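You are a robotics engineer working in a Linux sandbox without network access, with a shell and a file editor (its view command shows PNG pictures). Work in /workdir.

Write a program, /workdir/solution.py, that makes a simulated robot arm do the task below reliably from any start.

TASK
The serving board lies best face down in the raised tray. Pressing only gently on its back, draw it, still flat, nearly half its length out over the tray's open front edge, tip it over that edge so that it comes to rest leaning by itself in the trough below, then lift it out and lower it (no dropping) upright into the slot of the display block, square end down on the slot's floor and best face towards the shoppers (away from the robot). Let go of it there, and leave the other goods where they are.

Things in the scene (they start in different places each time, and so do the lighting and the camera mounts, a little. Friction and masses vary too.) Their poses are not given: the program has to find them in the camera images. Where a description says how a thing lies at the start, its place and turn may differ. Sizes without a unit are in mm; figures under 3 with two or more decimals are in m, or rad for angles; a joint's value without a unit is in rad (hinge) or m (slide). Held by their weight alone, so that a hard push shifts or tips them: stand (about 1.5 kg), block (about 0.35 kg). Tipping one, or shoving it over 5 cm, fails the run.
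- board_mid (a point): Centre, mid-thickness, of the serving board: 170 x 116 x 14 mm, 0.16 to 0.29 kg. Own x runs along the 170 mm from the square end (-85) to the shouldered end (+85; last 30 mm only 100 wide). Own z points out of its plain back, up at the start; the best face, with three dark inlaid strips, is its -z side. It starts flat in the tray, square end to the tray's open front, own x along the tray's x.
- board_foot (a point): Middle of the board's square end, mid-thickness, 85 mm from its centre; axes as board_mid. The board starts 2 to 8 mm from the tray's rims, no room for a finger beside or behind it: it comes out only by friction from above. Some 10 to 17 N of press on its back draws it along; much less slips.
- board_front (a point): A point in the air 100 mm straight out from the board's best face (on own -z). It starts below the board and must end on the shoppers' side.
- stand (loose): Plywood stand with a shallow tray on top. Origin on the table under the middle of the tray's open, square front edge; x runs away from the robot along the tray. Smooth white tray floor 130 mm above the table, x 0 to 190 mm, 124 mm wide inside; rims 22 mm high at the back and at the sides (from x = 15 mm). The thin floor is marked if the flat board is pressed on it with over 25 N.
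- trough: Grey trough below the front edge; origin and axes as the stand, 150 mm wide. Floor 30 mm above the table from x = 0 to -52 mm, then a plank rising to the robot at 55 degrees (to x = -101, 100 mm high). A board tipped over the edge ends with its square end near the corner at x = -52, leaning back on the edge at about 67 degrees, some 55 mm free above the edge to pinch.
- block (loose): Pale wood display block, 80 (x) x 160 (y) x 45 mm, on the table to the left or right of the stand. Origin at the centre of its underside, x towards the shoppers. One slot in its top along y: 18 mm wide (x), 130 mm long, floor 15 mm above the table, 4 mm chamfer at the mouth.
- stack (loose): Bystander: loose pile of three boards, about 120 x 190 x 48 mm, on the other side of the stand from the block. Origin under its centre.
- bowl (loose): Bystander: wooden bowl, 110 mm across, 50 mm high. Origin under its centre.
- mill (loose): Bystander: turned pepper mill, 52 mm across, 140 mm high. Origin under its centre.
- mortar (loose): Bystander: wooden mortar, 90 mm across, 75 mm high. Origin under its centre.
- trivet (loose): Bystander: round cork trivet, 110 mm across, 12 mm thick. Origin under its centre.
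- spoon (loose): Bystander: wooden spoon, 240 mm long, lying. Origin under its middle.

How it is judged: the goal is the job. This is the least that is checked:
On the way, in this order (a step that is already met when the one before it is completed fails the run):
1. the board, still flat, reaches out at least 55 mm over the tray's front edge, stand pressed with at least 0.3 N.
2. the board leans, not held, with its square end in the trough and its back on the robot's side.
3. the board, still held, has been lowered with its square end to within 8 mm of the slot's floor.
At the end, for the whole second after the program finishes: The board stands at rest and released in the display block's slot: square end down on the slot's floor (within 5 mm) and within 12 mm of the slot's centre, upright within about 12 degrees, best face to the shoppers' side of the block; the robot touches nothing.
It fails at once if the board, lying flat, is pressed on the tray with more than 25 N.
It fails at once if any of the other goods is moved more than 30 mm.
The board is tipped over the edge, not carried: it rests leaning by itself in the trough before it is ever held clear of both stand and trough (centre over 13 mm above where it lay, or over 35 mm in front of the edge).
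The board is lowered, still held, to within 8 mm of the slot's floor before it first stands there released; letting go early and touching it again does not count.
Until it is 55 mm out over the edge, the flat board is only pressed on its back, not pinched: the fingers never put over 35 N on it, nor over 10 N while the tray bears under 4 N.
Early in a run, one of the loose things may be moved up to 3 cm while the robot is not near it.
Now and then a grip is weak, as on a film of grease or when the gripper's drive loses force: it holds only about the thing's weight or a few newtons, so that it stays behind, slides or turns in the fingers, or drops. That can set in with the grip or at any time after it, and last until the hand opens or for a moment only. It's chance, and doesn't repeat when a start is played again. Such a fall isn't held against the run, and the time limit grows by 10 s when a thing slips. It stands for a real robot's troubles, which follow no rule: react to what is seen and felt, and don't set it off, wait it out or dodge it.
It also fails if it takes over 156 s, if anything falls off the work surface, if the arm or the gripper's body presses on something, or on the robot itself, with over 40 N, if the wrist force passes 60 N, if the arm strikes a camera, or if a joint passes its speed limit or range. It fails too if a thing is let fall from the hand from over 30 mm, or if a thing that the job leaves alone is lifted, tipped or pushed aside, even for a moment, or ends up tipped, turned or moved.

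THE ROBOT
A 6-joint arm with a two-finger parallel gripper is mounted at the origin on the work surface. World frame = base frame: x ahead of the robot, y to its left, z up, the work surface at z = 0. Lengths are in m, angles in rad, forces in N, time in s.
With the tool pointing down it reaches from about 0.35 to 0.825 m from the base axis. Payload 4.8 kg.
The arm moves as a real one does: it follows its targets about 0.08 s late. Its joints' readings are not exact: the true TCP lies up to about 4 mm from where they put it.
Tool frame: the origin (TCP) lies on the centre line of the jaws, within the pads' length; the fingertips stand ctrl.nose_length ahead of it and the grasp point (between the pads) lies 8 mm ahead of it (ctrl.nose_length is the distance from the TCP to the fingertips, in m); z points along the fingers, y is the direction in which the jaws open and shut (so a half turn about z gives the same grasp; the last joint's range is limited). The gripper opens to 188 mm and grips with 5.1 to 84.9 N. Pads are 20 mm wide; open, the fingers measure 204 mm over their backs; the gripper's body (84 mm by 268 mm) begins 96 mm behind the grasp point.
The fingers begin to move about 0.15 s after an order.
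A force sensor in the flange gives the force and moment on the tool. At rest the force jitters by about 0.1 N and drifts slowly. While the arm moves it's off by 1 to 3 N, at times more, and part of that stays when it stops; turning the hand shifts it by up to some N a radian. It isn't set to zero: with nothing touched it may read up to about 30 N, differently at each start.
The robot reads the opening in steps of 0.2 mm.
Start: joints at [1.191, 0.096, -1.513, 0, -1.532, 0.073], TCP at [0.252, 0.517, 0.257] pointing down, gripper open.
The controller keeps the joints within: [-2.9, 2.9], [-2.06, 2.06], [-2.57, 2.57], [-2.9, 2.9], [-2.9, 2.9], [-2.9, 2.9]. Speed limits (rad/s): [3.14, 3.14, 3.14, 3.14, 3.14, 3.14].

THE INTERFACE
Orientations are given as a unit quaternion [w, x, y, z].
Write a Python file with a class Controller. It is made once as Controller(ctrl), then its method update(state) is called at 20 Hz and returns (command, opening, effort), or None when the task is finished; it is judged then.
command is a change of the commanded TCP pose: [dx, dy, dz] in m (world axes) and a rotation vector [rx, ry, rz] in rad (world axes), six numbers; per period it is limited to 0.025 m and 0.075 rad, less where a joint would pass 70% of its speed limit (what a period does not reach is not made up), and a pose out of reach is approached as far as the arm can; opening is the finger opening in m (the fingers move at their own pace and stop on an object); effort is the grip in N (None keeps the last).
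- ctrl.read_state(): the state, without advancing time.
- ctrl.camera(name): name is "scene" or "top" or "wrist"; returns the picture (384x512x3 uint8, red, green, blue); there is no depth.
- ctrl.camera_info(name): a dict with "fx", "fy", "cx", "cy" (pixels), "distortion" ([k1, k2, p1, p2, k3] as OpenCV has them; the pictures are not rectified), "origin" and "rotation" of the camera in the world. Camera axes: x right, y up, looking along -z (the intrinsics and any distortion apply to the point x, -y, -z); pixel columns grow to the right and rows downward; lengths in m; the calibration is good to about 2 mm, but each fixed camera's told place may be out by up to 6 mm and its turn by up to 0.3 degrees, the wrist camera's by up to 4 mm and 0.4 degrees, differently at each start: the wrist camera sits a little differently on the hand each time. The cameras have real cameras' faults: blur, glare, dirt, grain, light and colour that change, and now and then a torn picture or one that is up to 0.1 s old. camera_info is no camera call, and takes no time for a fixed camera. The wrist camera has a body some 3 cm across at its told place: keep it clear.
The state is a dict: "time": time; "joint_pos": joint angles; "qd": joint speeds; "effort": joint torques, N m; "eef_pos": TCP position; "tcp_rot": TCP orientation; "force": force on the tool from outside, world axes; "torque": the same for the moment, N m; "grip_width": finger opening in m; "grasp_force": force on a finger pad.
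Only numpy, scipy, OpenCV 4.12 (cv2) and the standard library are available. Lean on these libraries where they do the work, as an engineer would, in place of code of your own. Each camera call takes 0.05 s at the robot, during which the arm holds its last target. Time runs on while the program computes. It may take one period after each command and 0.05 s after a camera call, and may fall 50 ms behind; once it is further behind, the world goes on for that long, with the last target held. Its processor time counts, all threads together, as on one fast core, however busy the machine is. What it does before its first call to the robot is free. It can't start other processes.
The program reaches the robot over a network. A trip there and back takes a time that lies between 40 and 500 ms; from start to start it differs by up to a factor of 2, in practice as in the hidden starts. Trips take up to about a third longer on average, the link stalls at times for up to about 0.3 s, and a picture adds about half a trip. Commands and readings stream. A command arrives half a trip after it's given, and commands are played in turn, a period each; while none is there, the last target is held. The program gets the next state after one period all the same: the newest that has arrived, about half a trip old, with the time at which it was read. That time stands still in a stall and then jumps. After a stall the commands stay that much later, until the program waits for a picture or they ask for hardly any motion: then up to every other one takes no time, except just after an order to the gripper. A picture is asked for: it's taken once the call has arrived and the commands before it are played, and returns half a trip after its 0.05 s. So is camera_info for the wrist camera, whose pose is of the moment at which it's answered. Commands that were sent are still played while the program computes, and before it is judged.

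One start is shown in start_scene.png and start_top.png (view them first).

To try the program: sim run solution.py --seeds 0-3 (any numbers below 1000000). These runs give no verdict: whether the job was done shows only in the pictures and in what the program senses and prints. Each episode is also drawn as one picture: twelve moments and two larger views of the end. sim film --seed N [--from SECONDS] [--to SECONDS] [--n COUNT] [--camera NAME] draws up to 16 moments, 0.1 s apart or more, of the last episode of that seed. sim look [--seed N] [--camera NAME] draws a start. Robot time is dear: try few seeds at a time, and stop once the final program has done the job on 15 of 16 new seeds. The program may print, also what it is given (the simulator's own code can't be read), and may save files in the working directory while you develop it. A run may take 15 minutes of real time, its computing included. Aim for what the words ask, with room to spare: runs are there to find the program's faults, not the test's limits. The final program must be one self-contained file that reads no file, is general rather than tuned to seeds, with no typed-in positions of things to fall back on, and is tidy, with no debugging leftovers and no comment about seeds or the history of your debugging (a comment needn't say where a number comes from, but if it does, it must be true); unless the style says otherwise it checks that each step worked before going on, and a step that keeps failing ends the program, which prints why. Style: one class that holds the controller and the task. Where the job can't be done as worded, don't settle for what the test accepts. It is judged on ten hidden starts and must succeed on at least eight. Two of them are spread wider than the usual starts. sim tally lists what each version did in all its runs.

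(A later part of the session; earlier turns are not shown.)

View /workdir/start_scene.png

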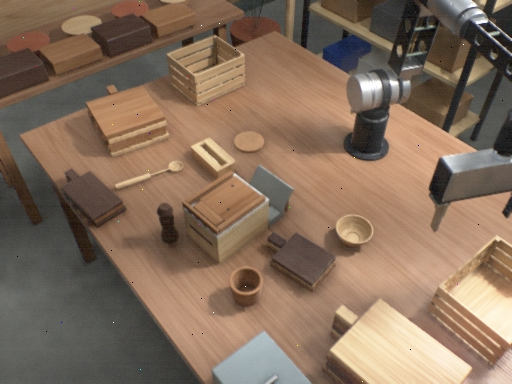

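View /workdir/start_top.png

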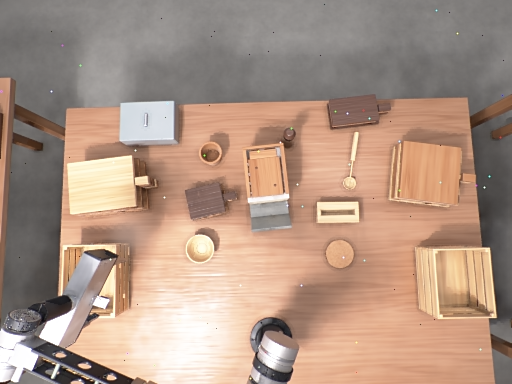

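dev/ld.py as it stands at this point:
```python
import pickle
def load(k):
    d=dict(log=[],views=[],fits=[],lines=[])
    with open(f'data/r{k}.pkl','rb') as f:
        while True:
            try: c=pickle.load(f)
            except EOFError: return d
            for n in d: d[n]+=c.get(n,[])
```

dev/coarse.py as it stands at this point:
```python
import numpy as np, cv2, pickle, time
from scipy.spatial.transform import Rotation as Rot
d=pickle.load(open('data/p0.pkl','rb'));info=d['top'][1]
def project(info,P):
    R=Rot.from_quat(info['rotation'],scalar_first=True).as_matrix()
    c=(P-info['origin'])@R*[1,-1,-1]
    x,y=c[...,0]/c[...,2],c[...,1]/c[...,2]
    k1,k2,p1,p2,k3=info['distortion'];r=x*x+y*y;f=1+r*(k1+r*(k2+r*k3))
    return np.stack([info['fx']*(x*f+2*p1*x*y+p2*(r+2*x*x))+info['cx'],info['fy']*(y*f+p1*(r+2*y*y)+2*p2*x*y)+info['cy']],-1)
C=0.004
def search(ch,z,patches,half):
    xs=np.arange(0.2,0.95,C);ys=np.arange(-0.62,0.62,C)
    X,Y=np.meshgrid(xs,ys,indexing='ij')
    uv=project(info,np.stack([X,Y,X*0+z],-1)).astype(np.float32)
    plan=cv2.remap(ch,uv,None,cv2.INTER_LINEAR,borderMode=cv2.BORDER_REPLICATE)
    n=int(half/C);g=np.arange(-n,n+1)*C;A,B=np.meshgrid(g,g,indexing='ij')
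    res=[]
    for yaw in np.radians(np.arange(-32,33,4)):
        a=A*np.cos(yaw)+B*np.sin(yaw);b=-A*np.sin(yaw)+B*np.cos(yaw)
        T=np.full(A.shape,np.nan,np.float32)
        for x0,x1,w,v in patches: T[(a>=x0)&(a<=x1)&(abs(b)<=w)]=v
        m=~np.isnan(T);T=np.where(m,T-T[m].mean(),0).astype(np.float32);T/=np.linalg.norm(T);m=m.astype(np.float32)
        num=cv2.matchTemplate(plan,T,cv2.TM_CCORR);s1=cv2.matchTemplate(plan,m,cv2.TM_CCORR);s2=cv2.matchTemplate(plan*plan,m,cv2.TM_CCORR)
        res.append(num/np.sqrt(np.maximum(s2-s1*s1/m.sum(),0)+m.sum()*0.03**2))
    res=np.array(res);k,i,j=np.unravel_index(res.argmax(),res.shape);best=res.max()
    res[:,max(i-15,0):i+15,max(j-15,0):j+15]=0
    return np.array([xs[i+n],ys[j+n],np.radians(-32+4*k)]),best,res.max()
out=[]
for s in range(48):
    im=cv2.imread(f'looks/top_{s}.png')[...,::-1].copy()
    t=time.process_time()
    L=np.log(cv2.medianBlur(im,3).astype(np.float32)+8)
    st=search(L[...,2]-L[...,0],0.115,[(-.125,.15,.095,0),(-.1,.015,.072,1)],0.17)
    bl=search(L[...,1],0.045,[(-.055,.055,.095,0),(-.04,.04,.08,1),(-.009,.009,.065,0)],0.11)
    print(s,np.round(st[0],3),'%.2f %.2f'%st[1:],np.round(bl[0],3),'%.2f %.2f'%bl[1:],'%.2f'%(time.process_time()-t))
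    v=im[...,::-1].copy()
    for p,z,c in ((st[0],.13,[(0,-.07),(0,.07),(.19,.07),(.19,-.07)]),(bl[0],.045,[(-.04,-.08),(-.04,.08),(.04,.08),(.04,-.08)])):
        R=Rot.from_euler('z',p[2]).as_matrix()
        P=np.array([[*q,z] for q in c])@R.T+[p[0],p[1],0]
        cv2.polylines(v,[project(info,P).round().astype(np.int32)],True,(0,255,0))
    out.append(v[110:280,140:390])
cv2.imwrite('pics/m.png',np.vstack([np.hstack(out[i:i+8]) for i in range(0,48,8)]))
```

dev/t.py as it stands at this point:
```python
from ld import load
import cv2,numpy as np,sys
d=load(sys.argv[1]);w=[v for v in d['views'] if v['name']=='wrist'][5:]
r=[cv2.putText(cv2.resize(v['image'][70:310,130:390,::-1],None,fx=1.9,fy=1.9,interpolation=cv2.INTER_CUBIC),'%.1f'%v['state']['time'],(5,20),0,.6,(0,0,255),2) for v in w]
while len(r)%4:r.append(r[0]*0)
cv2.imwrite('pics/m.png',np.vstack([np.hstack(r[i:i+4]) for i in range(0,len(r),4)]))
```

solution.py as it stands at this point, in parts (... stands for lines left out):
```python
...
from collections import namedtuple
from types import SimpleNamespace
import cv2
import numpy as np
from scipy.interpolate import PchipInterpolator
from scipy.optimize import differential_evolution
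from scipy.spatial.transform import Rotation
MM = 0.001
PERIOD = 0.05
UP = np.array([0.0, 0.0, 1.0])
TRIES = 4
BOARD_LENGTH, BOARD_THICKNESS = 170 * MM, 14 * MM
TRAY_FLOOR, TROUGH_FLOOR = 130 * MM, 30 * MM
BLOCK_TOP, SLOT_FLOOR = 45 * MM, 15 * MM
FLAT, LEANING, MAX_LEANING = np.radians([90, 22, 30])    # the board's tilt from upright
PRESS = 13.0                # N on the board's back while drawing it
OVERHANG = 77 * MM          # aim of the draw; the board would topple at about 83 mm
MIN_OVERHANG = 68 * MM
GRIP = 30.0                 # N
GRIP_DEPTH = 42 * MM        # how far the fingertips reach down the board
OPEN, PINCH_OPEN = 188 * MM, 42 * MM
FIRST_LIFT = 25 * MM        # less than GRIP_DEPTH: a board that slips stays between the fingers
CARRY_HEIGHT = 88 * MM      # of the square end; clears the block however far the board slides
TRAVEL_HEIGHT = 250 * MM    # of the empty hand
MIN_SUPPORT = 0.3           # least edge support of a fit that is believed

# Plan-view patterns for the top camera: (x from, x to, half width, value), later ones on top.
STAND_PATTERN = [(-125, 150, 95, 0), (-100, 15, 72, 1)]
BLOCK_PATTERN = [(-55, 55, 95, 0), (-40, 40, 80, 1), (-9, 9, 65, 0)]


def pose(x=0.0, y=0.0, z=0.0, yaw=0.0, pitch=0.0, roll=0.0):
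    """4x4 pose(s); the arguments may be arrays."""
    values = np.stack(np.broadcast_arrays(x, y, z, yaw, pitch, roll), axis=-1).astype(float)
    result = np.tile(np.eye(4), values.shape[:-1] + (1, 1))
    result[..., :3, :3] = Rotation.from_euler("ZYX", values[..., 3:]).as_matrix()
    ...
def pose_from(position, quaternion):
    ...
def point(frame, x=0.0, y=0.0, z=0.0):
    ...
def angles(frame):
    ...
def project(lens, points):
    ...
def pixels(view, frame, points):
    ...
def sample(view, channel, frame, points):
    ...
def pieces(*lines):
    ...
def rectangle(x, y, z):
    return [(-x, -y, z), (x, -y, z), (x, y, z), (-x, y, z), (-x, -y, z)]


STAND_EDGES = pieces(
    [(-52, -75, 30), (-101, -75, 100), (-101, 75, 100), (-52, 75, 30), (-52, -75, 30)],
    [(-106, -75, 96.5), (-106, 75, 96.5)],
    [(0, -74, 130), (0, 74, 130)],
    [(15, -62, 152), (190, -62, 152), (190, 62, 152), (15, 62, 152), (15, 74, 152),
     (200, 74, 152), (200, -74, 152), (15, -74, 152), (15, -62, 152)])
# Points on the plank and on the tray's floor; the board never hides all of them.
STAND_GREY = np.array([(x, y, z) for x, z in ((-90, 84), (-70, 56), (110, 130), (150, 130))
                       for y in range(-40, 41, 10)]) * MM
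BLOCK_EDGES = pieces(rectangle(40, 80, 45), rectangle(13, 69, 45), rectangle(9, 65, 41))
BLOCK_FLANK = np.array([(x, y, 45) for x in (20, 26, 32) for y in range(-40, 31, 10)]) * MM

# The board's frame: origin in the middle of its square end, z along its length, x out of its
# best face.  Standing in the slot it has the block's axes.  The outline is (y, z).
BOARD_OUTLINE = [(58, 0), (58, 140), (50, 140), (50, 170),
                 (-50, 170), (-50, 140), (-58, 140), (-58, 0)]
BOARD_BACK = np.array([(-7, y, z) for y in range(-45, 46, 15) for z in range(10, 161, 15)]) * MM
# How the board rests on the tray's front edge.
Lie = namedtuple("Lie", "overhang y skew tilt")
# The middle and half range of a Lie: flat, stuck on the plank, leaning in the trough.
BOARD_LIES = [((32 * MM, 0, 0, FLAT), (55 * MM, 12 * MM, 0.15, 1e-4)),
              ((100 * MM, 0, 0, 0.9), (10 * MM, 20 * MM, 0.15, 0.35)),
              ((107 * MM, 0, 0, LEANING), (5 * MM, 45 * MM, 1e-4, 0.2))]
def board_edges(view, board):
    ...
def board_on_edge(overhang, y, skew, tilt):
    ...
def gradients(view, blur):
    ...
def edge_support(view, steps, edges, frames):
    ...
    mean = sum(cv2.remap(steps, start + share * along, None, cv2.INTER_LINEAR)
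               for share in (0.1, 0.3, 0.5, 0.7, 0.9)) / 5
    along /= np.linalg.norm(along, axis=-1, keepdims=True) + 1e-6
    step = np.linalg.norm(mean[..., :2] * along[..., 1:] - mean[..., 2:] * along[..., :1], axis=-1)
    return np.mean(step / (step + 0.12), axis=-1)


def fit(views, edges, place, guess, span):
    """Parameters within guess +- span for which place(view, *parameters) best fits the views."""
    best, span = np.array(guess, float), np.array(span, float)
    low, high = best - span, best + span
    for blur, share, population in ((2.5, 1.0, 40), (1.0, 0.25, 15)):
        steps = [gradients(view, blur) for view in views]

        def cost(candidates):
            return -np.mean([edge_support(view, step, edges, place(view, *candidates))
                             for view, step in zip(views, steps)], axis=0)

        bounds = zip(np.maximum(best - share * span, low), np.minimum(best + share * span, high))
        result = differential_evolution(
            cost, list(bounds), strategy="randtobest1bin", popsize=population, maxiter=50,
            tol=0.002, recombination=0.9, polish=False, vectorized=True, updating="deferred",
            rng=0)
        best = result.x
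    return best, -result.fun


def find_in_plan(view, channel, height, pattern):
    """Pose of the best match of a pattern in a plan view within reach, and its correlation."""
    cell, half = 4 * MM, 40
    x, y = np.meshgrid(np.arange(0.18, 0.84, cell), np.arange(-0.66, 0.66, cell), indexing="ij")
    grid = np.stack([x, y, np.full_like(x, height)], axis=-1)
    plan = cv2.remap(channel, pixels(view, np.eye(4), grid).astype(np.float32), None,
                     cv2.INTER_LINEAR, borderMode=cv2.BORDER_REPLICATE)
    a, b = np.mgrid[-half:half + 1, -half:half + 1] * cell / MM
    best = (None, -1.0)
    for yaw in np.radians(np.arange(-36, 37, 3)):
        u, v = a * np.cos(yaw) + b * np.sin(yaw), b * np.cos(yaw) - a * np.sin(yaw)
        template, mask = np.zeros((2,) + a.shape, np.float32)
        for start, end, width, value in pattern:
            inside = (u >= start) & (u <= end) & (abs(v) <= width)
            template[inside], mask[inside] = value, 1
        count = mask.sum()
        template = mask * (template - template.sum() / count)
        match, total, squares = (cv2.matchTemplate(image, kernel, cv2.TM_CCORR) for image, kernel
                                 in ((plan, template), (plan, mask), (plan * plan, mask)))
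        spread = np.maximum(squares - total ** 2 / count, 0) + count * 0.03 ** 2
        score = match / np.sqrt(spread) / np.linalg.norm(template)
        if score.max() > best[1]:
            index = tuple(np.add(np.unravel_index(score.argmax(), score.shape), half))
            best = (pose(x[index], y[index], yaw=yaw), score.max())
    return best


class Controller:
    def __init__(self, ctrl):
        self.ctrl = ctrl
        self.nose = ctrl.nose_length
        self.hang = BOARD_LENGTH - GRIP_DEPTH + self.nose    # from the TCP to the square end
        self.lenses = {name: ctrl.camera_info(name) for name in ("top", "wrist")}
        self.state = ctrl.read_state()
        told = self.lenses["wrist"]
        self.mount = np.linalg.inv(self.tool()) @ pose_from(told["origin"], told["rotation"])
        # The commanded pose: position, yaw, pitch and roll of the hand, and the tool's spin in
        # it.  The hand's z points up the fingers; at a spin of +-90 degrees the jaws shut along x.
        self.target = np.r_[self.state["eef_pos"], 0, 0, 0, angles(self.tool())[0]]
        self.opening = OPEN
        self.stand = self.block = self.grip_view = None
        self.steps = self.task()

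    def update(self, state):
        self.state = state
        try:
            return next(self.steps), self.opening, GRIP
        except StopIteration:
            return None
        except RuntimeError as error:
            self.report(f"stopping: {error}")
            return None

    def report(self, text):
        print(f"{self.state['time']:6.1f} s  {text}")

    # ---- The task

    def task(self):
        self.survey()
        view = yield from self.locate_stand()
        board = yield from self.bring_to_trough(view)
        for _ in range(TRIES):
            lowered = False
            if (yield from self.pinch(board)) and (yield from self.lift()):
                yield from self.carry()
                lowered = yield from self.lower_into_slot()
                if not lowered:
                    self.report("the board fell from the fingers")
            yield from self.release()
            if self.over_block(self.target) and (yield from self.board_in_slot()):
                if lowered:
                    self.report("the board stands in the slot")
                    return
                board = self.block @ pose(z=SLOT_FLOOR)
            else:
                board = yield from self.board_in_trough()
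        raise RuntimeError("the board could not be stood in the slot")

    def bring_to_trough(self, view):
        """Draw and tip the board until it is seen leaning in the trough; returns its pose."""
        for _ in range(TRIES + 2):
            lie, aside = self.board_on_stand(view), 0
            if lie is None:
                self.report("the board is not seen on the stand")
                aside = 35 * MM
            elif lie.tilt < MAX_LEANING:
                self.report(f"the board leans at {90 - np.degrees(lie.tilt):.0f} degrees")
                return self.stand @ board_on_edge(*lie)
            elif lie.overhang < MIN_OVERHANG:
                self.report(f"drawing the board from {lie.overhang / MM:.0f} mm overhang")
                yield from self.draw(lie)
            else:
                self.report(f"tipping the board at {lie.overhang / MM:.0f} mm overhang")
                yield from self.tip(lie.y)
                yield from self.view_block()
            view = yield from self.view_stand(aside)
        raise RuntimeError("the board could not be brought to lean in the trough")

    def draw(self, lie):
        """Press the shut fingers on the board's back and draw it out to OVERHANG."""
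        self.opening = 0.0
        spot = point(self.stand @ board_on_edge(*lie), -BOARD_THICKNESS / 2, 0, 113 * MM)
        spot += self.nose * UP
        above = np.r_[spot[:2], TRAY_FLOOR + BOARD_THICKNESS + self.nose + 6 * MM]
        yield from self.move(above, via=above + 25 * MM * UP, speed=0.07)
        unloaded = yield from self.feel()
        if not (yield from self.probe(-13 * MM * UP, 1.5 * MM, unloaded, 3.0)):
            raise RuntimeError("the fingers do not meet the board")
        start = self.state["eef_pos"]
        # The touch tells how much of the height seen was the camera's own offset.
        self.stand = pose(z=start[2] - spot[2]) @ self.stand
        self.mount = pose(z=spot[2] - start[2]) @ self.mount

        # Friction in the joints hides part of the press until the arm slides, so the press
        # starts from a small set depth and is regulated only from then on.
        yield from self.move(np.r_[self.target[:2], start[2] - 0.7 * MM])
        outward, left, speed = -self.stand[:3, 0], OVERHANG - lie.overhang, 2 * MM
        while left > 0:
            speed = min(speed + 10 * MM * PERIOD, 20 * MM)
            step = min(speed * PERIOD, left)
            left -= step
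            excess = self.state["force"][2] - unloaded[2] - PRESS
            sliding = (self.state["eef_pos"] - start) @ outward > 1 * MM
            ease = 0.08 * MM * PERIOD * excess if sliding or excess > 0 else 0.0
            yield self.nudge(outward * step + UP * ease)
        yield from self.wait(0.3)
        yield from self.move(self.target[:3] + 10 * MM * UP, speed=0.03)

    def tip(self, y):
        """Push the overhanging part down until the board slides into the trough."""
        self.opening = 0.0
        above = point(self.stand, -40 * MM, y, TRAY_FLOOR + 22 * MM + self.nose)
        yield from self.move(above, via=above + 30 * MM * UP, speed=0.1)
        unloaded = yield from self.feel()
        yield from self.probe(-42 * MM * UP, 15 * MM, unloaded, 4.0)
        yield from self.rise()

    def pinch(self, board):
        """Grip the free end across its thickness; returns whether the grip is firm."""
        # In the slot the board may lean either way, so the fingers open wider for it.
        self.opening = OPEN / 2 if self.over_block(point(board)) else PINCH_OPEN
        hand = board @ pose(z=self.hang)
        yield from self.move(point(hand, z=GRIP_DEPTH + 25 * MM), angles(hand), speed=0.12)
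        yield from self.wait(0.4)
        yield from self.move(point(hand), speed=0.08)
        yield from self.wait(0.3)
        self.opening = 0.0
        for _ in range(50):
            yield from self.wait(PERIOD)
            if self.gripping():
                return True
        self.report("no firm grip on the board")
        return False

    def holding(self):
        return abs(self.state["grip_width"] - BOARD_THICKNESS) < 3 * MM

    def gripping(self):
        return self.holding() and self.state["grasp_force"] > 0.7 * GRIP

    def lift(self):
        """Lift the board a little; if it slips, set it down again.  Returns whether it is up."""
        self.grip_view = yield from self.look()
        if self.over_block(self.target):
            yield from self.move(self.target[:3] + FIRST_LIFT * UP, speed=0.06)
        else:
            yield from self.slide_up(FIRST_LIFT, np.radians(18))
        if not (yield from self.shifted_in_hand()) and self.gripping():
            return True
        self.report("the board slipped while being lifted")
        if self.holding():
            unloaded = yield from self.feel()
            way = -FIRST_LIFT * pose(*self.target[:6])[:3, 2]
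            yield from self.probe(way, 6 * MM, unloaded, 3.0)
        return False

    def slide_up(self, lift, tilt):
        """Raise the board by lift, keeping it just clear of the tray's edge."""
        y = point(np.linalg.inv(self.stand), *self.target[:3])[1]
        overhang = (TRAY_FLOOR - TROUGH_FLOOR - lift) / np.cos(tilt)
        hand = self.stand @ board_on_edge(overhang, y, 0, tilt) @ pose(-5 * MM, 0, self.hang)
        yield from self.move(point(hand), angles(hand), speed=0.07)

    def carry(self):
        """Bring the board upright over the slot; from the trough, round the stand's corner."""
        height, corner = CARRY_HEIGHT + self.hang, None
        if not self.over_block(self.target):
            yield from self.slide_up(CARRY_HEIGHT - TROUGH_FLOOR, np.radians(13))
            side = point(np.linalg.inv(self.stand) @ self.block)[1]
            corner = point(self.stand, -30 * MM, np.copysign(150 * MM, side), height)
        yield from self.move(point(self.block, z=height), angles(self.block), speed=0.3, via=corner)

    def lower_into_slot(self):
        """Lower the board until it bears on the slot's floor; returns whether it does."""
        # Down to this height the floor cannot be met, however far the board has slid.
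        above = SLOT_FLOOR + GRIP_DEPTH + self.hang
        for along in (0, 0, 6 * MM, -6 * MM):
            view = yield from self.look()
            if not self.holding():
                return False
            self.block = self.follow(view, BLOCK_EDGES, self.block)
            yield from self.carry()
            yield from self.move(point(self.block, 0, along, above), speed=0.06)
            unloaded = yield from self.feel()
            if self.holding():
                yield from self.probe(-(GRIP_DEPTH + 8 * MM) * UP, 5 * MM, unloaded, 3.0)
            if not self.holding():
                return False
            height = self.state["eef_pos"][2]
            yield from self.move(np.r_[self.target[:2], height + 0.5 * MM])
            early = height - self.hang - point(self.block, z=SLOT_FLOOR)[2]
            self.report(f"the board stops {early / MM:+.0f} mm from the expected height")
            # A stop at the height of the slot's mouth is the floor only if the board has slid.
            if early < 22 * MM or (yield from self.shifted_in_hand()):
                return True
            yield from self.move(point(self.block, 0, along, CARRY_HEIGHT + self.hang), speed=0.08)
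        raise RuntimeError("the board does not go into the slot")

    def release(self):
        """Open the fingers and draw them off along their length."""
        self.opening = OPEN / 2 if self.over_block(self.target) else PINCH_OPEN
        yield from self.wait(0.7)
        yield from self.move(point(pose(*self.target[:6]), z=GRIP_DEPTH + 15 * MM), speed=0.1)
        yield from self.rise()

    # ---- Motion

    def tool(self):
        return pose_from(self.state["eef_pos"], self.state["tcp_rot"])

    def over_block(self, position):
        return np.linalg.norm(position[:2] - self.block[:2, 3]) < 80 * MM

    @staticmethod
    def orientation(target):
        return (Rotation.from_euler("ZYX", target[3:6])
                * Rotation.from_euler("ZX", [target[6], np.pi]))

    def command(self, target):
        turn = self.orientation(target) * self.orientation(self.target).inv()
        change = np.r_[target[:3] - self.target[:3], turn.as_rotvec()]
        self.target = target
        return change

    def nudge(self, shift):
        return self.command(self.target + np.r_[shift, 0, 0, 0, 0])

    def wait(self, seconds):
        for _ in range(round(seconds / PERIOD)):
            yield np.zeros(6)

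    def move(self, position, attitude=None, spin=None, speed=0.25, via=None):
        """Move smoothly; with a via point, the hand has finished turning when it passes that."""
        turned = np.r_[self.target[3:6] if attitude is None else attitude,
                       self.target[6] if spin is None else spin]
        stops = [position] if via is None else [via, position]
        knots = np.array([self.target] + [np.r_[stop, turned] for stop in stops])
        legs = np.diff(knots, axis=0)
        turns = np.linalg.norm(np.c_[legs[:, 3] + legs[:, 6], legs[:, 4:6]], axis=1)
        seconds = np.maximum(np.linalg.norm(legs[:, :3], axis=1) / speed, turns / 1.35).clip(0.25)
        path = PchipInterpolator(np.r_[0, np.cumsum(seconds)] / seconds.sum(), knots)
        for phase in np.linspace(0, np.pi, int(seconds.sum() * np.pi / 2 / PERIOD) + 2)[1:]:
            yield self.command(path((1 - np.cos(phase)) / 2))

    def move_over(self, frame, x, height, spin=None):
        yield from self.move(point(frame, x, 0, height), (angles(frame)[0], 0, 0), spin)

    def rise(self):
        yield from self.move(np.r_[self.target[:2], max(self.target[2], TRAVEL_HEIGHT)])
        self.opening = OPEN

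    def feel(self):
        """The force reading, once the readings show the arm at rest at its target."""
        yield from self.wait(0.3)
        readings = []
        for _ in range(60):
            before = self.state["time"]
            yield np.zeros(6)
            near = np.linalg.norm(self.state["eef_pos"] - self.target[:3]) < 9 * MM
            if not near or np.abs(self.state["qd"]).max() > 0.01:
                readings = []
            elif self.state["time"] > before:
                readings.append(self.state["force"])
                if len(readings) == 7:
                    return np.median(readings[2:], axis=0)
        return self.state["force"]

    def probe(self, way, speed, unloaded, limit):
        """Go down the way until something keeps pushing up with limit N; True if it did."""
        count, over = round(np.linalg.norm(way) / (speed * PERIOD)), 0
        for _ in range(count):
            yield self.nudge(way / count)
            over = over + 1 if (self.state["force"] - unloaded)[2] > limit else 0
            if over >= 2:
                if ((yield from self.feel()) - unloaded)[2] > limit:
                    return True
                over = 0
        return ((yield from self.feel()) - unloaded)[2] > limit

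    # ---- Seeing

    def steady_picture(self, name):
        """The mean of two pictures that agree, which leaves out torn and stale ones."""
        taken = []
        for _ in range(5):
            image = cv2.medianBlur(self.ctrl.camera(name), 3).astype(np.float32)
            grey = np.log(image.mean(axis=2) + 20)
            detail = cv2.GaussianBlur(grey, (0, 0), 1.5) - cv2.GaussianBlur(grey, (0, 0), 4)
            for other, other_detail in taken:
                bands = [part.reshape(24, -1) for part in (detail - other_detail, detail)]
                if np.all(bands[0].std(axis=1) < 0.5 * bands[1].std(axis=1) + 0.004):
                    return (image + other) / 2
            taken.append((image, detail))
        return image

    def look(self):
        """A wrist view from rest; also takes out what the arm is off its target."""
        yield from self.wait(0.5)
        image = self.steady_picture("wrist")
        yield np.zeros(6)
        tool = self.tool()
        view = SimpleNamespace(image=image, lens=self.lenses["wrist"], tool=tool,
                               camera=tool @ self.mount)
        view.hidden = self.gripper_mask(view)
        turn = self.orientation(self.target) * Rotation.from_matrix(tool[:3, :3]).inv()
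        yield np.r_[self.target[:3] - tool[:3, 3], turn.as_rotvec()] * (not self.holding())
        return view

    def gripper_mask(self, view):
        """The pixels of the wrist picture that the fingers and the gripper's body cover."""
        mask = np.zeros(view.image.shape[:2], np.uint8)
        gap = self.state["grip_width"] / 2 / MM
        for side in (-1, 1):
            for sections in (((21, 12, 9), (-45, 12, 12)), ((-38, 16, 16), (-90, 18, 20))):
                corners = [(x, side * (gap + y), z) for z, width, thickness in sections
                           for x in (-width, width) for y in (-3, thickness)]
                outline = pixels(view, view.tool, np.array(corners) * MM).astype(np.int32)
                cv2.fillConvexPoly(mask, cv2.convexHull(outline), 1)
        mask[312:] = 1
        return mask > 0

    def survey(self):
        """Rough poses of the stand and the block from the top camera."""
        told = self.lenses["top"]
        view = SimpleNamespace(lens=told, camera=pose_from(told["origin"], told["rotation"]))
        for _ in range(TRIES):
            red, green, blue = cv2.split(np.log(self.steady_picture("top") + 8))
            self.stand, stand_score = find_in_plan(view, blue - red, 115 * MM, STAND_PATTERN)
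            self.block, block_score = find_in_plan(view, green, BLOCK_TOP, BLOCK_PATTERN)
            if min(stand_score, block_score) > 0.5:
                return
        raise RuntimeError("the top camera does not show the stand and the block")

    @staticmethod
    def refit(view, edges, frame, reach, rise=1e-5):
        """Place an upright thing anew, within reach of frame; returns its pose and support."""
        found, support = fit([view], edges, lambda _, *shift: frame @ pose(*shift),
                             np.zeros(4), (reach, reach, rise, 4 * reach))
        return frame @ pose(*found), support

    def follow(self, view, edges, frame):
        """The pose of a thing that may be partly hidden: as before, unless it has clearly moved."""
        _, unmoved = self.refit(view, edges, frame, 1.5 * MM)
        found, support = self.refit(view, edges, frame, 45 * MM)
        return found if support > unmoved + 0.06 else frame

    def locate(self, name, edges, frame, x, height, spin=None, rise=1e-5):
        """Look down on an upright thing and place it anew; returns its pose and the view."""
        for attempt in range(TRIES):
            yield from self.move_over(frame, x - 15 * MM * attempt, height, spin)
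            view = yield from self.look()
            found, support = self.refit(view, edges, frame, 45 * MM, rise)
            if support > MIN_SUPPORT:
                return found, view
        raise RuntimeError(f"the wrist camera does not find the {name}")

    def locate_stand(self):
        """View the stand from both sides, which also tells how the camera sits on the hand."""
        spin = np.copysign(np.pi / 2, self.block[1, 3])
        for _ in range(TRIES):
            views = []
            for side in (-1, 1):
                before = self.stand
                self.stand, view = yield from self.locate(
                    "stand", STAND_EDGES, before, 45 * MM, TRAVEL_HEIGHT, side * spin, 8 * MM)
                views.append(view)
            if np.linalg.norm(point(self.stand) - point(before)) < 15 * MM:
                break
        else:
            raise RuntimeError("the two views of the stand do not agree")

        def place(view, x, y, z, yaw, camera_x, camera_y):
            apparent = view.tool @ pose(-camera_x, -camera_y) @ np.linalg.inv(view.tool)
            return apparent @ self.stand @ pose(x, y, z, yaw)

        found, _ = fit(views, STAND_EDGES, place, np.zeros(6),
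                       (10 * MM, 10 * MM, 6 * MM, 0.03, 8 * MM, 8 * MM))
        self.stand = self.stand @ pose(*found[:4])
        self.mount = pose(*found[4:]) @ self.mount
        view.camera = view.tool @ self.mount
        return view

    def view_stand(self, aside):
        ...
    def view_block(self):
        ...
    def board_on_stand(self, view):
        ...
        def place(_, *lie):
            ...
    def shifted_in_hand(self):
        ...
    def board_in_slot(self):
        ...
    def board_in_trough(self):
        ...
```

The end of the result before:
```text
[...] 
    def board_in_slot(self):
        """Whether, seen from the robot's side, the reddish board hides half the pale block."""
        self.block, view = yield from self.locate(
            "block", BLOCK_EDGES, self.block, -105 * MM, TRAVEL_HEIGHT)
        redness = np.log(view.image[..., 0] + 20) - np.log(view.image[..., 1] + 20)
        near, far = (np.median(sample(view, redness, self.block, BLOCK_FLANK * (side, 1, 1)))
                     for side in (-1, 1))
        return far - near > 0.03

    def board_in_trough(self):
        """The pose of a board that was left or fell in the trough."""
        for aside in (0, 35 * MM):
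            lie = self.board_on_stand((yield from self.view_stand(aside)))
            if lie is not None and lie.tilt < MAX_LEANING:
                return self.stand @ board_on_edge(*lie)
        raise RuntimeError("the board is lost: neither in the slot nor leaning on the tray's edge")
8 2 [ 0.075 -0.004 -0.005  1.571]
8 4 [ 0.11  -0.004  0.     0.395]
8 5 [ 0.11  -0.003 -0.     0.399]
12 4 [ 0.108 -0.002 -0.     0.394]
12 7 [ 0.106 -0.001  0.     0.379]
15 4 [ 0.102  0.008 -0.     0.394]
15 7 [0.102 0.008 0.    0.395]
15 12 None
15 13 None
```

```bash
cd /workdir; sed -i 's/np.arange(-0.66, 0.66, cell)/np.arange(-0.70, 0.70, cell)/' solution.py; cat > dev/off6.py <<'E'
exec(open('solution.py').read())
import pickle
told=pickle.load(open('data/p0.pkl','rb'))['top'][1]
view=SimpleNamespace(lens=told,camera=pose_from(told['origin'],told['rotation']))
for s in range(48):
    r,g,b=cv2.split(np.log(cv2.medianBlur(cv2.imread(f'looks/top_{s}.png')[...,::-1].copy(),3).astype(np.float32)+8))
    S,a=find_in_plan(view,b-r,.115,STAND_PATTERN);B,c=find_in_plan(view,g,.045,BLOCK_PATTERN)
    print(s,point(S)[:2].round(2),'%.2f'%a,point(np.linalg.inv(S)@B)[:2].round(2),'%.2f'%c,end=' | ' if s%3<2 else '\n')
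E
python3 dev/off6.py; python3 - <<'E'
import sys;sys.path.insert(0,'dev')
from ld import load
import cv2,numpy as np
d=load(15);o=[]
for i in (0,1,2,3,4,9,15,17):
    im,hid,px,sup,t=d['fits'][i]
    v=cv2.resize(im[...,::-1],None,fx=2.5,fy=2.5,interpolation=cv2.INTER_CUBIC)
    for a,b in ((px+.5)*2.5-.5).reshape(-1,2,2): cv2.line(v,tuple((16*(a*.8+b*.2)).astype(int)),tuple((16*(b*.8+a*.2)).astype(int)),(255,0,0),1,cv2.LINE_AA,4)
    o.append(v[230:730,140:1140])
cv2.imwrite('pics/m.png',np.vstack([np.hstack(o[i:i+2]) for i in (0,2,4,6)]))
E
```

View /workdir/pics/m.png

```text
0 [0.5 0.1] 0.87 [ 0.03 -0.25] 0.87 | 1 [0.52 0.06] 0.89 [-0.04  0.27] 0.86 | 2 [ 0.55 -0.11] 0.87 [ 0.03 -0.29] 0.80
3 [0.55 0.12] 0.90 [-0.03 -0.3 ] 0.79 | 4 [ 0.52 -0.01] 0.89 [0.01 0.27] 0.81 | 5 [ 0.48 -0.08] 0.92 [-0.01 -0.28] 0.81
6 [0.53 0.11] 0.84 [0.07 0.24] 0.82 | 7 [0.52 0.09] 0.90 [-0.03  0.23] 0.81 | 8 [0.51 0.09] 0.90 [-0.05 -0.33] 0.85
9 [0.55 0.09] 0.86 [-0.08 -0.3 ] 0.73 | 10 [0.48 0.03] 0.91 [ 0.01 -0.29] 0.83 | 11 [ 0.5  -0.16] 0.75 [-0.05  0.3 ] 0.62
12 [0.44 0.09] 0.93 [-0.01  0.26] 0.71 | 13 [ 0.54 -0.06] 0.91 [-0.01 -0.3 ] 0.84 | 14 [ 0.49 -0.11] 0.89 [-0.04  0.27] 0.83
15 [ 0.55 -0.01] 0.90 [-0.07  0.25] 0.76 | 16 [ 0.54 -0.13] 0.84 [0.01 0.26] 0.84 | 17 [ 0.42 -0.08] 0.93 [-0.02  0.27] 0.74
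18 [0.56 0.12] 0.85 [0.08 0.22] 0.66 | 19 [0.45 0.08] 0.93 [-0.07 -0.32] 0.66 | 20 [ 0.44 -0.01] 0.90 [-0.04 -0.3 ] 0.80
21 [0.48 0.12] 0.93 [-0.03 -0.28] 0.72 | 22 [ 0.46 -0.02] 0.90 [0.03 0.25] 0.84 | 23 [0.56 0.1 ] 0.88 [-0.05 -0.27] 0.76
24 [ 0.55 -0.02] 0.87 [-0.04  0.29] 0.71 | 25 [0.51 0.01] 0.90 [-0.03 -0.23] 0.85 | 26 [ 0.54 -0.14] 0.87 [-0.03  0.27] 0.88
27 [ 0.59 -0.09] 0.89 [-0.04 -0.29] 0.74 | 28 [0.46 0.11] 0.91 [-0.07  0.24] 0.79 | 29 [0.54 0.01] 0.88 [-0.03  0.29] 0.77
30 [0.44 0.06] 0.91 [ 0.04 -0.28] 0.80 | 31 [0.51 0.03] 0.89 [-0.01  0.28] 0.88 | 32 [ 0.52 -0.14] 0.88 [-0.01  0.3 ] 0.68
33 [0.46 0.1 ] 0.91 [-0.05  0.27] 0.63 | 34 [ 0.43 -0.02] 0.92 [ 0.06 -0.3 ] 0.81 | 35 [0.43 0.  ] 0.87 [-0.02 -0.29] 0.81
36 [ 0.56 -0.04] 0.86 [-0.   -0.26] 0.79 | 37 [0.49 0.08] 0.88 [-0.07 -0.31] 0.81 | 38 [ 0.48 -0.08] 0.89 [0.   0.29] 0.84
39 [0.48 0.01] 0.88 [-0.    0.23] 0.84 | 40 [ 0.46 -0.04] 0.90 [ 0.05 -0.32] 0.84 | 41 [ 0.44 -0.06] 0.88 [ 0.02 -0.32] 0.85
42 [ 0.56 -0.04] 0.86 [-0.03 -0.25] 0.76 | 43 [0.58 0.07] 0.86 [-0.02  0.26] 0.87 | 44 [ 0.54 -0.08] 0.88 [0.04 0.24] 0.76
45 [0.56 0.02] 0.87 [-0.    0.32] 0.83 | 46 [ 0.56 -0.05] 0.89 [0.01 0.21] 0.82 | 47 [0.54 0.08] 0.90 [-0.05  0.23] 0.83
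```

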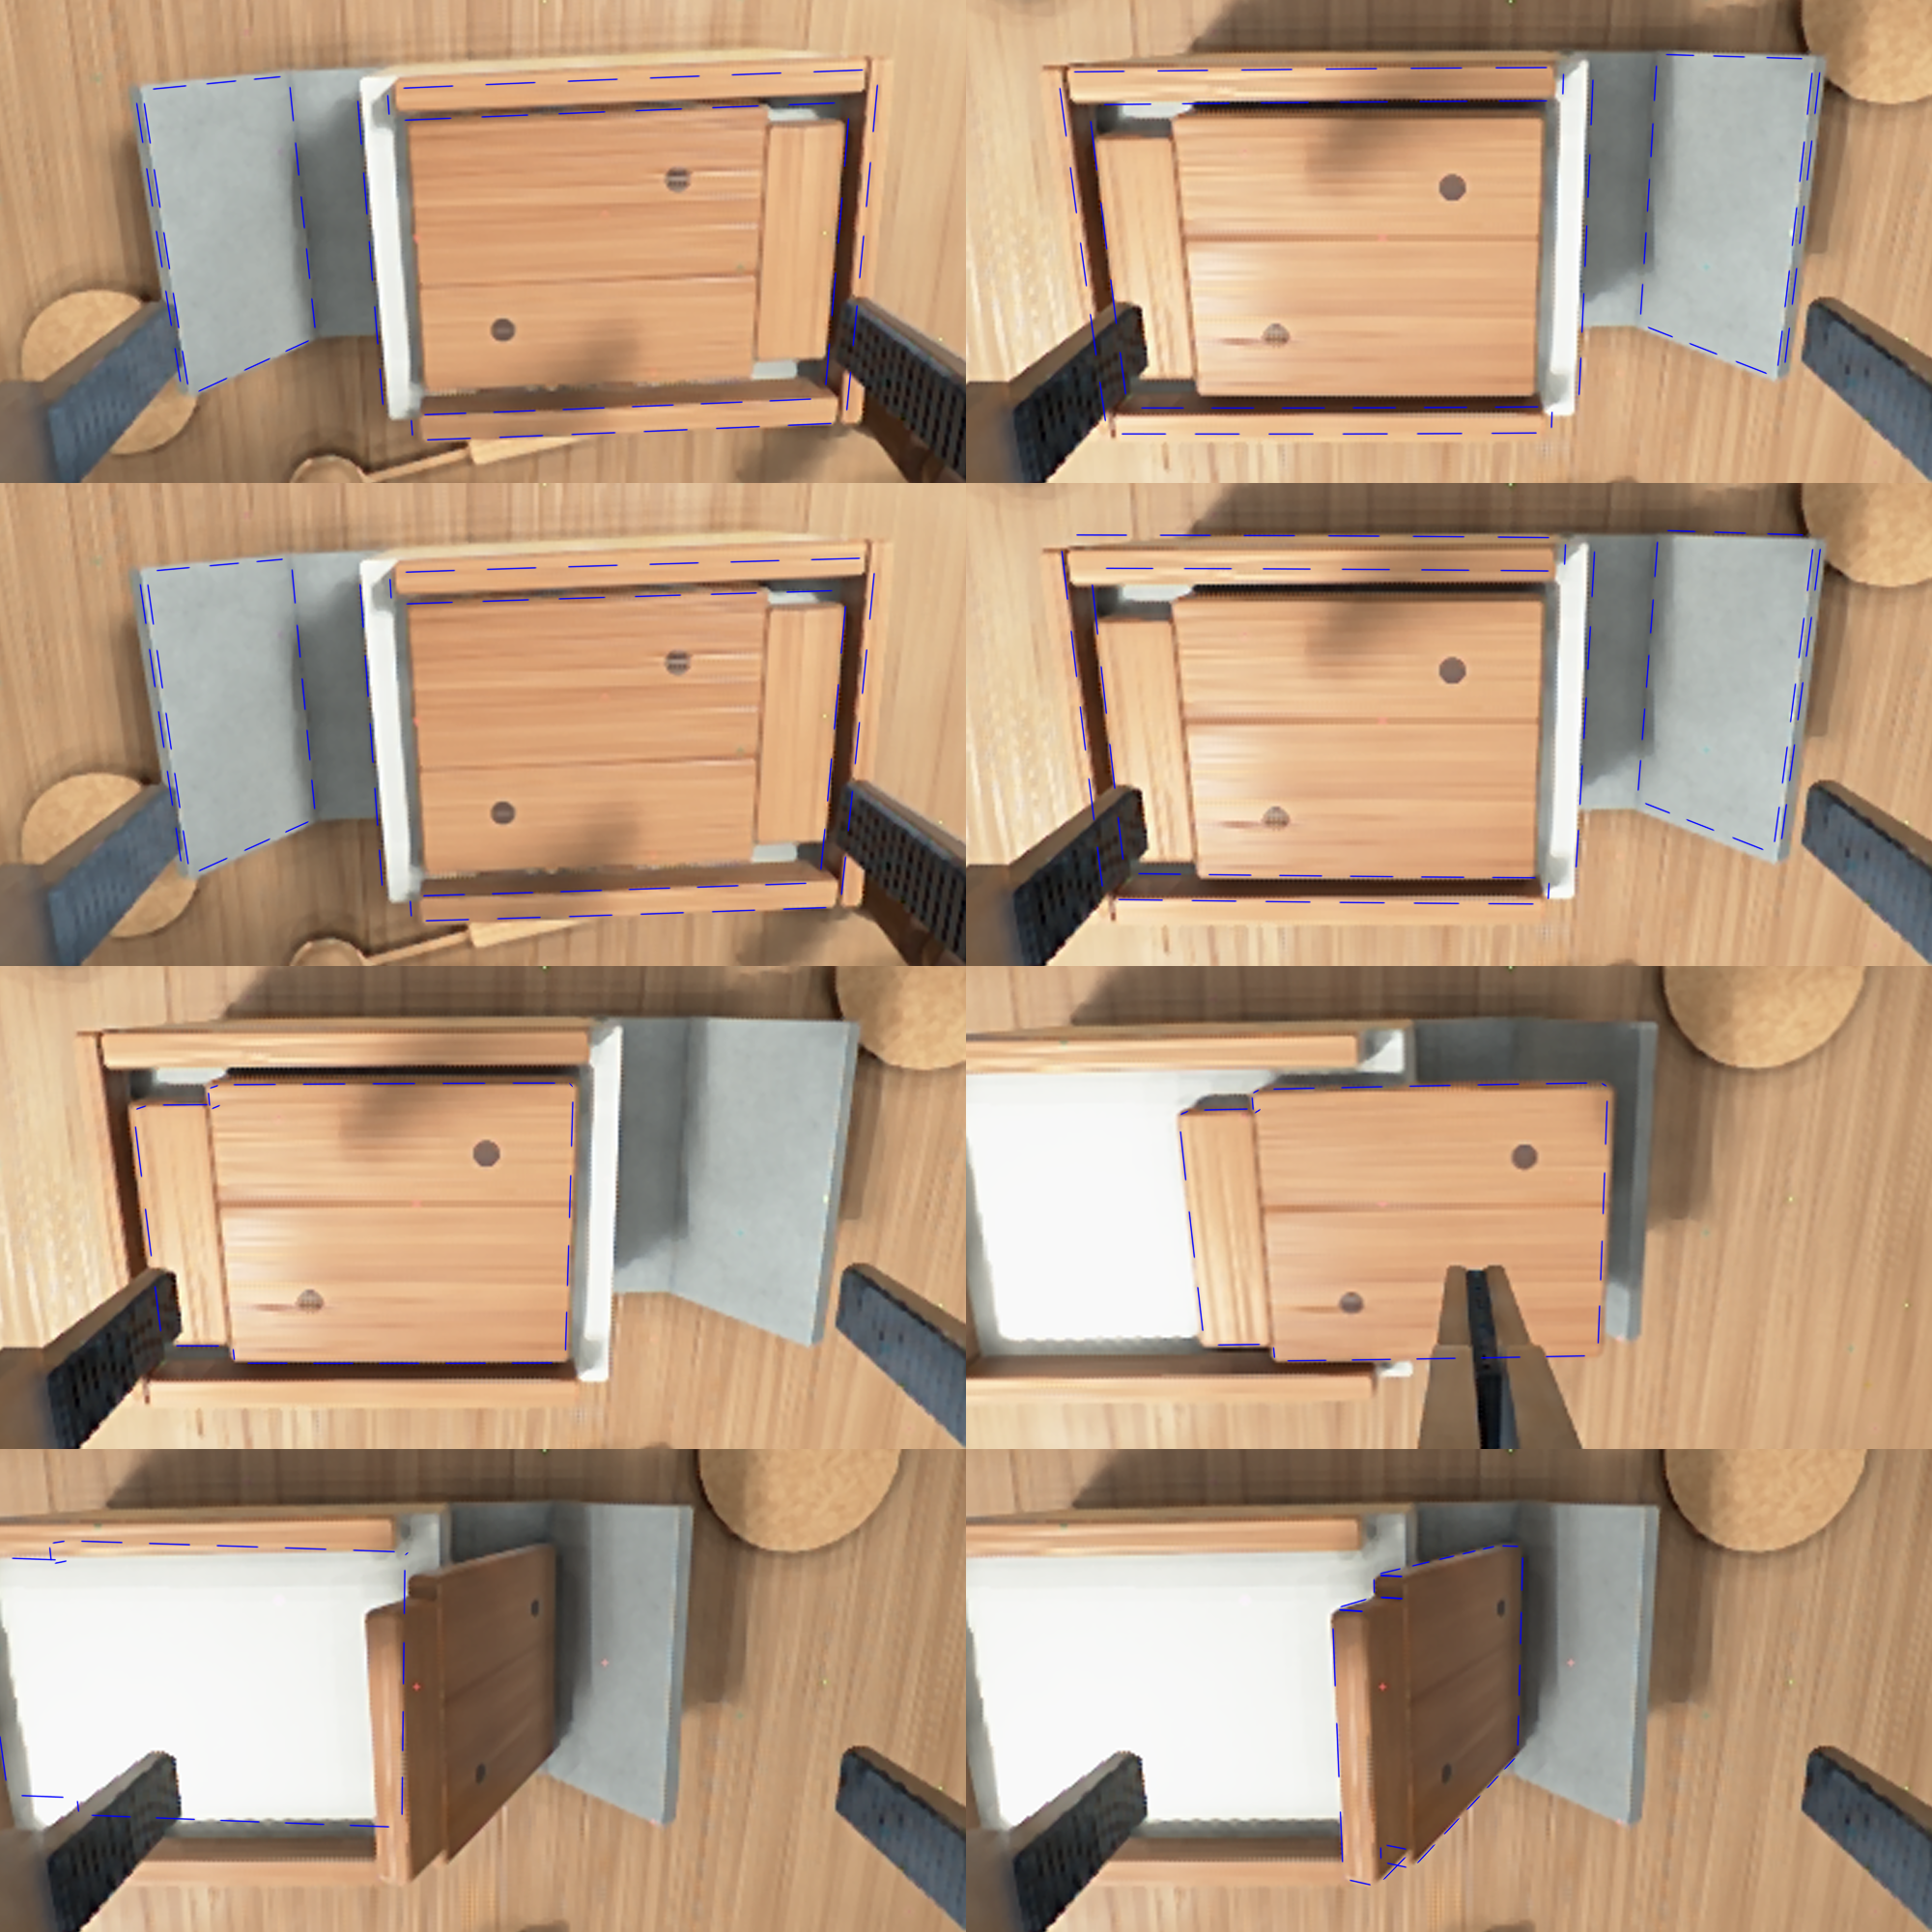

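```bash
cd /workdir; cat > dev/off7.py <<'E'
import sys;sys.path.insert(0,'dev')
exec(open('solution.py').read())
from ld import load
np.set_printoptions(precision=2,suppress=True,linewidth=170)
def V(v): return SimpleNamespace(image=v['image'].astype(np.float32),**v['view'])
def fine(views,edges,place,guess,span):
    steps=[gradients(v,1.0) for v in views]
    f=lambda c:-np.mean([edge_support(v,s,edges(v) if callable(edges) else edges,place(v,*c)) for v,s in zip(views,steps)],axis=0)
    r=differential_evolution(f,list(zip(np.subtract(guess,span),np.add(guess,span))),strategy='randtobest1bin',popsize=30,maxiter=60,tol=.001,recombination=.9,polish=False,vectorized=True,updating='deferred',rng=0)
    return r.x,-r.fun
for k in (6,7,8,9,10,11,13,15):
    W=[v for v in load(k)['views'] if v['name']=='wrist'];vs=[V(W[0]),V(W[1])]
    for v in vs: v.camera=v.tool@W[0]['mount']
    S=W[2]['stand'].copy();S[2,3]=0
    def place(view,x,y,z,yaw,cx,cy): return view.tool@pose(-cx,-cy)@np.linalg.inv(view.tool)@S@pose(x,y,z,yaw)
    a,s=fine(vs,STAND_EDGES,place,np.zeros(6),(.01,.01,.012,.03,.008,.008))
    B=board_on_edge(-.015,0,0,FLAT)
    E={id(v):board_edges(v,S@B) for v in vs}
    b,t=fine(vs,lambda v:E[id(v)],lambda v,*p:place(v,*p)@B,np.zeros(6),(.012,.01,.012,.04,.008,.008))
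    print(k,'stand',a*1000,round(s,2),'board',b*1000,round(t,2),'used',(W[2]['mount']-W[0]['mount'])[:3,3]*1000)
    print('    z scan',np.array([fine(vs,STAND_EDGES,place,(0,0,z,0,0,0),(.01,.01,1e-5,.03,.008,.008))[1] for z in np.arange(-.012,.013,.003)])*100)
E
python3 dev/off7.py
```

```text
6 stand [-0.   -0.04  0.97  0.31 -0.65 -3.04] 0.58 board [ 1.26 -0.64 -4.21  5.16  0.77 -3.12] 0.69 used [-0.6  -2.99 -0.95]
    z scan [51.3  48.2  47.43 51.94 57.22 55.48 50.6  47.   43.34]
7 stand [ 0.01  0.01  2.4   0.64  2.16 -1.57] 0.51 board [ 1.06  1.02  0.09  5.26  2.77 -1.61] 0.63 used [ 2.21 -1.6   0.29]
    z scan [47.23 43.18 41.4  42.4  49.13 51.12 47.85 43.9  40.71]
8 stand [-0.1   0.1  -3.31 -0.61 -1.85 -1.06] 0.56 board [-0.58 -2.58 -5.32  8.64 -1.83 -1.02] 0.67 used [-1.85 -1.09 -5.18]
    z scan [45.17 46.58 52.8  55.75 51.47 48.68 43.97 40.82 38.92]
9 stand [ 0.06 -0.09  1.18  0.55  1.65 -1.55] 0.64 board [ 3.23 -1.98 -2.69 13.31  2.64 -1.55] 0.7 used [ 1.73 -1.54 -0.83]
    z scan [57.07 56.07 53.94 58.3  63.67 63.34 58.51 53.84 51.22]
10 stand [-0.06 -0.01 -1.08  0.18  2.29 -2.95] 0.59 board [ 2.81 -1.38 -4.99 -5.22  3.5  -2.99] 0.71 used [ 2.28 -2.78 -2.73]
    z scan [50.58 49.02 52.58 57.34 58.8  52.75 49.3  45.83 43.79]
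11 stand [ 0.03 -0.13  0.1   0.94  2.57 -1.06] 0.63 board [ 2.24 -0.25 -4.69  7.51  4.39 -1.05] 0.71 used [ 2.73 -1.12 -2.62]
    z scan [54.49 54.14 53.93 59.56 62.71 58.85 55.32 50.3  46.53]
13 stand [-0.03 -0.03  0.77  0.49  1.52 -0.54] 0.62 board [ 0.9   0.86 -4.77  0.31  3.51 -0.66] 0.7 used [ 1.38 -0.54 -1.08]
    z scan [53.92 51.16 50.68 56.72 61.34 59.62 54.54 50.25 47.19]
15 stand [ 2.53  3.4   1.73 18.93 -1.33 -4.53] 0.6 board [ 5.97  5.58 -1.98 10.65 -0.99 -4.58] 0.73 used [ -0.78  -4.54 -10.7 ]
    z scan [50.48 52.64 53.32 54.6  58.25 58.77 54.99 50.05 47.5 ]
```

```bash
cd /workdir; python3 - <<'E'
s=open('solution.py').read()
def rep(a,b):
    global s
    assert a in s,a
    s=s.replace(a,b)
rep("def fit(views, edges, place, guess, span):","def fit(views, edges, place, guess, span, stages=COARSE_TO_FINE):")
rep("in ((2.5, 1.0, 40), (1.0, 0.25, 15)):","in stages:")
rep("that is believed\n","that is believed\n\n# Stages of an edge fit: (blur in pixels, share of the range searched, population per parameter).\nCOARSE_TO_FINE = [(2.5, 1.0, 40), (1.0, 0.25, 20)]\nFINE = [(1.0, 1.0, 40)]\n")
rep("frame, reach, rise=1e-5):","frame, reach):")
rep('''        found, support = fit([view], edges, lambda _, *shift: frame @ pose(*shift),
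                             np.zeros(4), (reach, reach, rise, 4 * reach))
        return frame @ pose(*found), support''','''        def place(_, x, y, yaw):
            return frame @ pose(x, y, yaw=yaw)

        found, support = fit([view], edges, place, np.zeros(3), (reach, reach, 4 * reach))
        return place(view, *found), support''')
rep("spin=None, rise=1e-5):","spin=None):");rep("45 * MM, rise)","45 * MM)");rep("side * spin, 8 * MM)","side * spin)")
rep("(10 * MM, 10 * MM, 6 * MM, 0.03, 8 * MM, 8 * MM))","(10 * MM, 10 * MM, 6 * MM, 0.035, 7 * MM, 7 * MM), FINE)")
rep("- point(before)) < 15 * MM","- point(before)) < 18 * MM")
open('solution.py','w').write(s)
E
cat > dev/off8.py <<'E'
import sys,time;sys.path.insert(0,'dev')
exec(open('solution.py').read())
from ld import load
np.set_printoptions(precision=1,suppress=True,linewidth=170)
rng=np.random.default_rng(1)
def V(v): return SimpleNamespace(image=v['image'].astype(np.float32),**v['view'])
for k in (6,7,8,9,10,11,13,15):
  W=[v for v in load(k)['views'] if v['name']=='wrist']
  for rep in range(2):
    c=Controller.__new__(Controller);c.mount=W[0]['mount'];c.stand=W[0]['stand']@pose(*rng.uniform(-.02,.02,2));c.block=W[0]['block']
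    q=[V(W[0]),V(W[1])]
    for v in q: v.camera=v.tool@c.mount
    def lk():
        return q.pop(0);yield
    c.look=lk;c.move_over=lambda *a:iter(())
    g=c.locate_stand();t=time.process_time()
    try: next(g)
    except StopIteration as e: v=e.value
    l=c.board_on_stand(v);z=c.stand[2,3];d=.0019-z;c.stand=pose(z=d)@c.stand;c.mount=pose(z=-d)@c.mount
    o=[]
    for i in (2,4):
        v=V(W[i]);v.camera=v.tool@c.mount;f=c.follow(v,STAND_EDGES,c.stand);o+=[f is c.stand,np.array(c.board_on_stand(v))*[1e3,1e3,57.3,57.3]]
    print(k,'mount',(c.mount-W[0]['mount'])[:3,3]*1000,'start',np.array(l[:3])*[1e3,1e3,57],*o)
E
python3 dev/off8.py
```

```text
6 mount [-0.6 -3.  -1.2] start [-15.7  -2.6  -0.2] True [75.4 -2.7  0.2 90. ] True [107.8  -3.2  -0.   21.9]
6 mount [-0.6 -3.1 -0.9] start [-15.8  -2.6  -0.2] True [75.3 -2.7  0.3 90. ] True [108.   -3.3   0.   22. ]
7 mount [ 2.1 -1.6  0.5] start [-15.5   1.3  -0.1] True [76.7 -2.4 -0.3 90. ] True [110.3  -1.5  -0.   22.4]
7 mount [ 2.2 -1.5  0.4] start [-15.7   1.2  -0.1] True [76.7 -2.3 -0.2 90. ] True [110.   -1.4  -0.   22.4]
8 mount [-1.9 -1.1 -5.2] start [-13.8  -3.7  -0.8] True [75.1 -3.5 -0.1 90. ] True [109.8  -2.9  -0.   22.7]
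8 mount [-1.9 -1.  -5.3] start [-13.8  -3.5  -0.8] True [75.2 -3.4 -0.1 90. ] True [109.6  -2.8   0.   22.7]
9 mount [ 1.6 -1.5 -0.7] start [-17.6  -1.2  -0.2] True [76.2 -3.3  0.1 90. ] True [111.3  -1.8  -0.   22.2]
9 mount [ 1.7 -1.5 -0.8] start [-17.6  -1.3  -0.3] True [76.3 -3.4  0.1 90. ] True [111.4  -1.9   0.   22.2]
10 mount [ 2.2 -2.9 -2.9] start [-16.8  -2.    0.1] True [74.5  1.3 -1.  90. ] True [110.2  -0.7  -0.   22.5]
10 mount [ 2.3 -2.9 -2.7] start [-16.8  -1.8   0.2] True [74.4  1.4 -0.9 90. ] True [110.   -0.6  -0.   22.4]
11 mount [ 2.7 -1.  -1.7] start [-18.1  -3.2  -0.8] True [76.5  0.6 -0.5 90. ] True [109.5  -1.5  -0.   22.4]
11 mount [ 2.6 -1.  -1.7] start [-18.2  -2.9  -0.7] True [76.4  0.9 -0.5 90. ] True [109.4  -1.3   0.   22.4]
13 mount [ 1.4 -0.6 -1.1] start [-15.8  -1.2  -0.1] True [76.  -3.4  0.  90. ] True [108.9  -0.2  -0.   22.2]
13 mount [ 1.5 -0.6 -1.2] start [-15.9  -1.1  -0.1] True [76.  -3.1  0.1 90. ] True [108.6  -0.2   0.   22.2]
15 mount [-1.3 -4.5 -0.1] start [-17.7  -1.    0.6] True [80.3  6.6 -0.  90. ] True [109.    4.6  -0.   22.1]
15 mount [-1.4 -4.6 -0.1] start [-17.7  -1.    0.6] True [80.1  6.6  0.  90. ] True [108.9   4.6  -0.   21.9]
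```

```bash
cd /workdir; sed -i 's/((107 \* MM, 0, 0, LEANING)/((108 * MM, 0, 0, LEANING)/' solution.py; sim run solution.py --seeds 200-203; cat > dev/ends.py <<'E'
import sys,glob,cv2,numpy as np,os
o=[]
for s in sys.argv[1:]:
    f=max(glob.glob(f'pics/film_*_{s}.png'),key=os.path.getmtime);im=cv2.imread(f)
    a=np.hstack([cv2.resize(im[450:675,900:1200],(400,300)),cv2.resize(im[675:],(800,300))]) 
    o.append(cv2.putText(cv2.resize(a,(1000,250)),s,(120,20),0,.7,(0,0,255),2))
cv2.imwrite('pics/m.png',np.vstack([np.hstack(o[i:i+2]) for i in range(0,len(o),2)]))
E
```

```text
seed 200: ran (82.03 s, 1.6 s of it while the program computed)
  peaks (forces smoothed over 0.04 s; joint_speed as a share of its limit): {'wrist_N': 16.5, 'joint_speed': 0.43}
  printed:
      14.3 s  drawing the board from -17 mm overhang
      33.0 s  tipping the board at 75 mm overhang
      48.3 s  the board leans at 68 degrees
      75.3 s  the board stops -3 mm from the expected height
      80.2 s  the board stands in the slot
seed 201: ran (76.55 s, 1.58 s of it while the program computed)
  peaks (forces smoothed over 0.04 s; joint_speed as a share of its limit): {'wrist_N': 15.23, 'joint_speed': 0.44}
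  printed:
      13.0 s  drawing the board from -16 mm overhang
      31.2 s  tipping the board at 78 mm overhang
      45.4 s  the board leans at 68 degrees
      70.5 s  the board stops -3 mm from the expected height
      74.9 s  the board stands in the slot
seed 202: ran (86.51 s, 1.53 s of it while the program computed)
  peaks (forces smoothed over 0.04 s; joint_speed as a share of its limit): {'wrist_N': 16.47, 'joint_speed': 0.43}
  printed:
      17.4 s  drawing the board from -15 mm overhang
      37.0 s  tipping the board at 77 mm overhang
      53.1 s  the board leans at 68 degrees
      79.6 s  the board stops +0 mm from the expected height
      84.7 s  the board stands in the slot
seed 203: ran (75.53 s, 1.61 s of it while the program computed)
  peaks (forces smoothed over 0.04 s; joint_speed as a share of its limit): {'wrist_N': 17.54, 'joint_speed': 0.43}
  printed:
      13.2 s  drawing the board from -16 mm overhang
      32.4 s  tipping the board at 78 mm overhang
      48.2 s  the board leans at 69 degrees
      67.0 s  the board stops +33 mm from the expected height
      73.8 s  the board stands in the slot
seed 200 drawn, picture: /workdir/pics/film_21_200.png
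seed 201 drawn, picture: /workdir/pics/film_21_201.png
seed 202 drawn, picture: /workdir/pics/film_21_202.png
seed 203 drawn, picture: /workdir/pics/film_21_203.png
4 run
```

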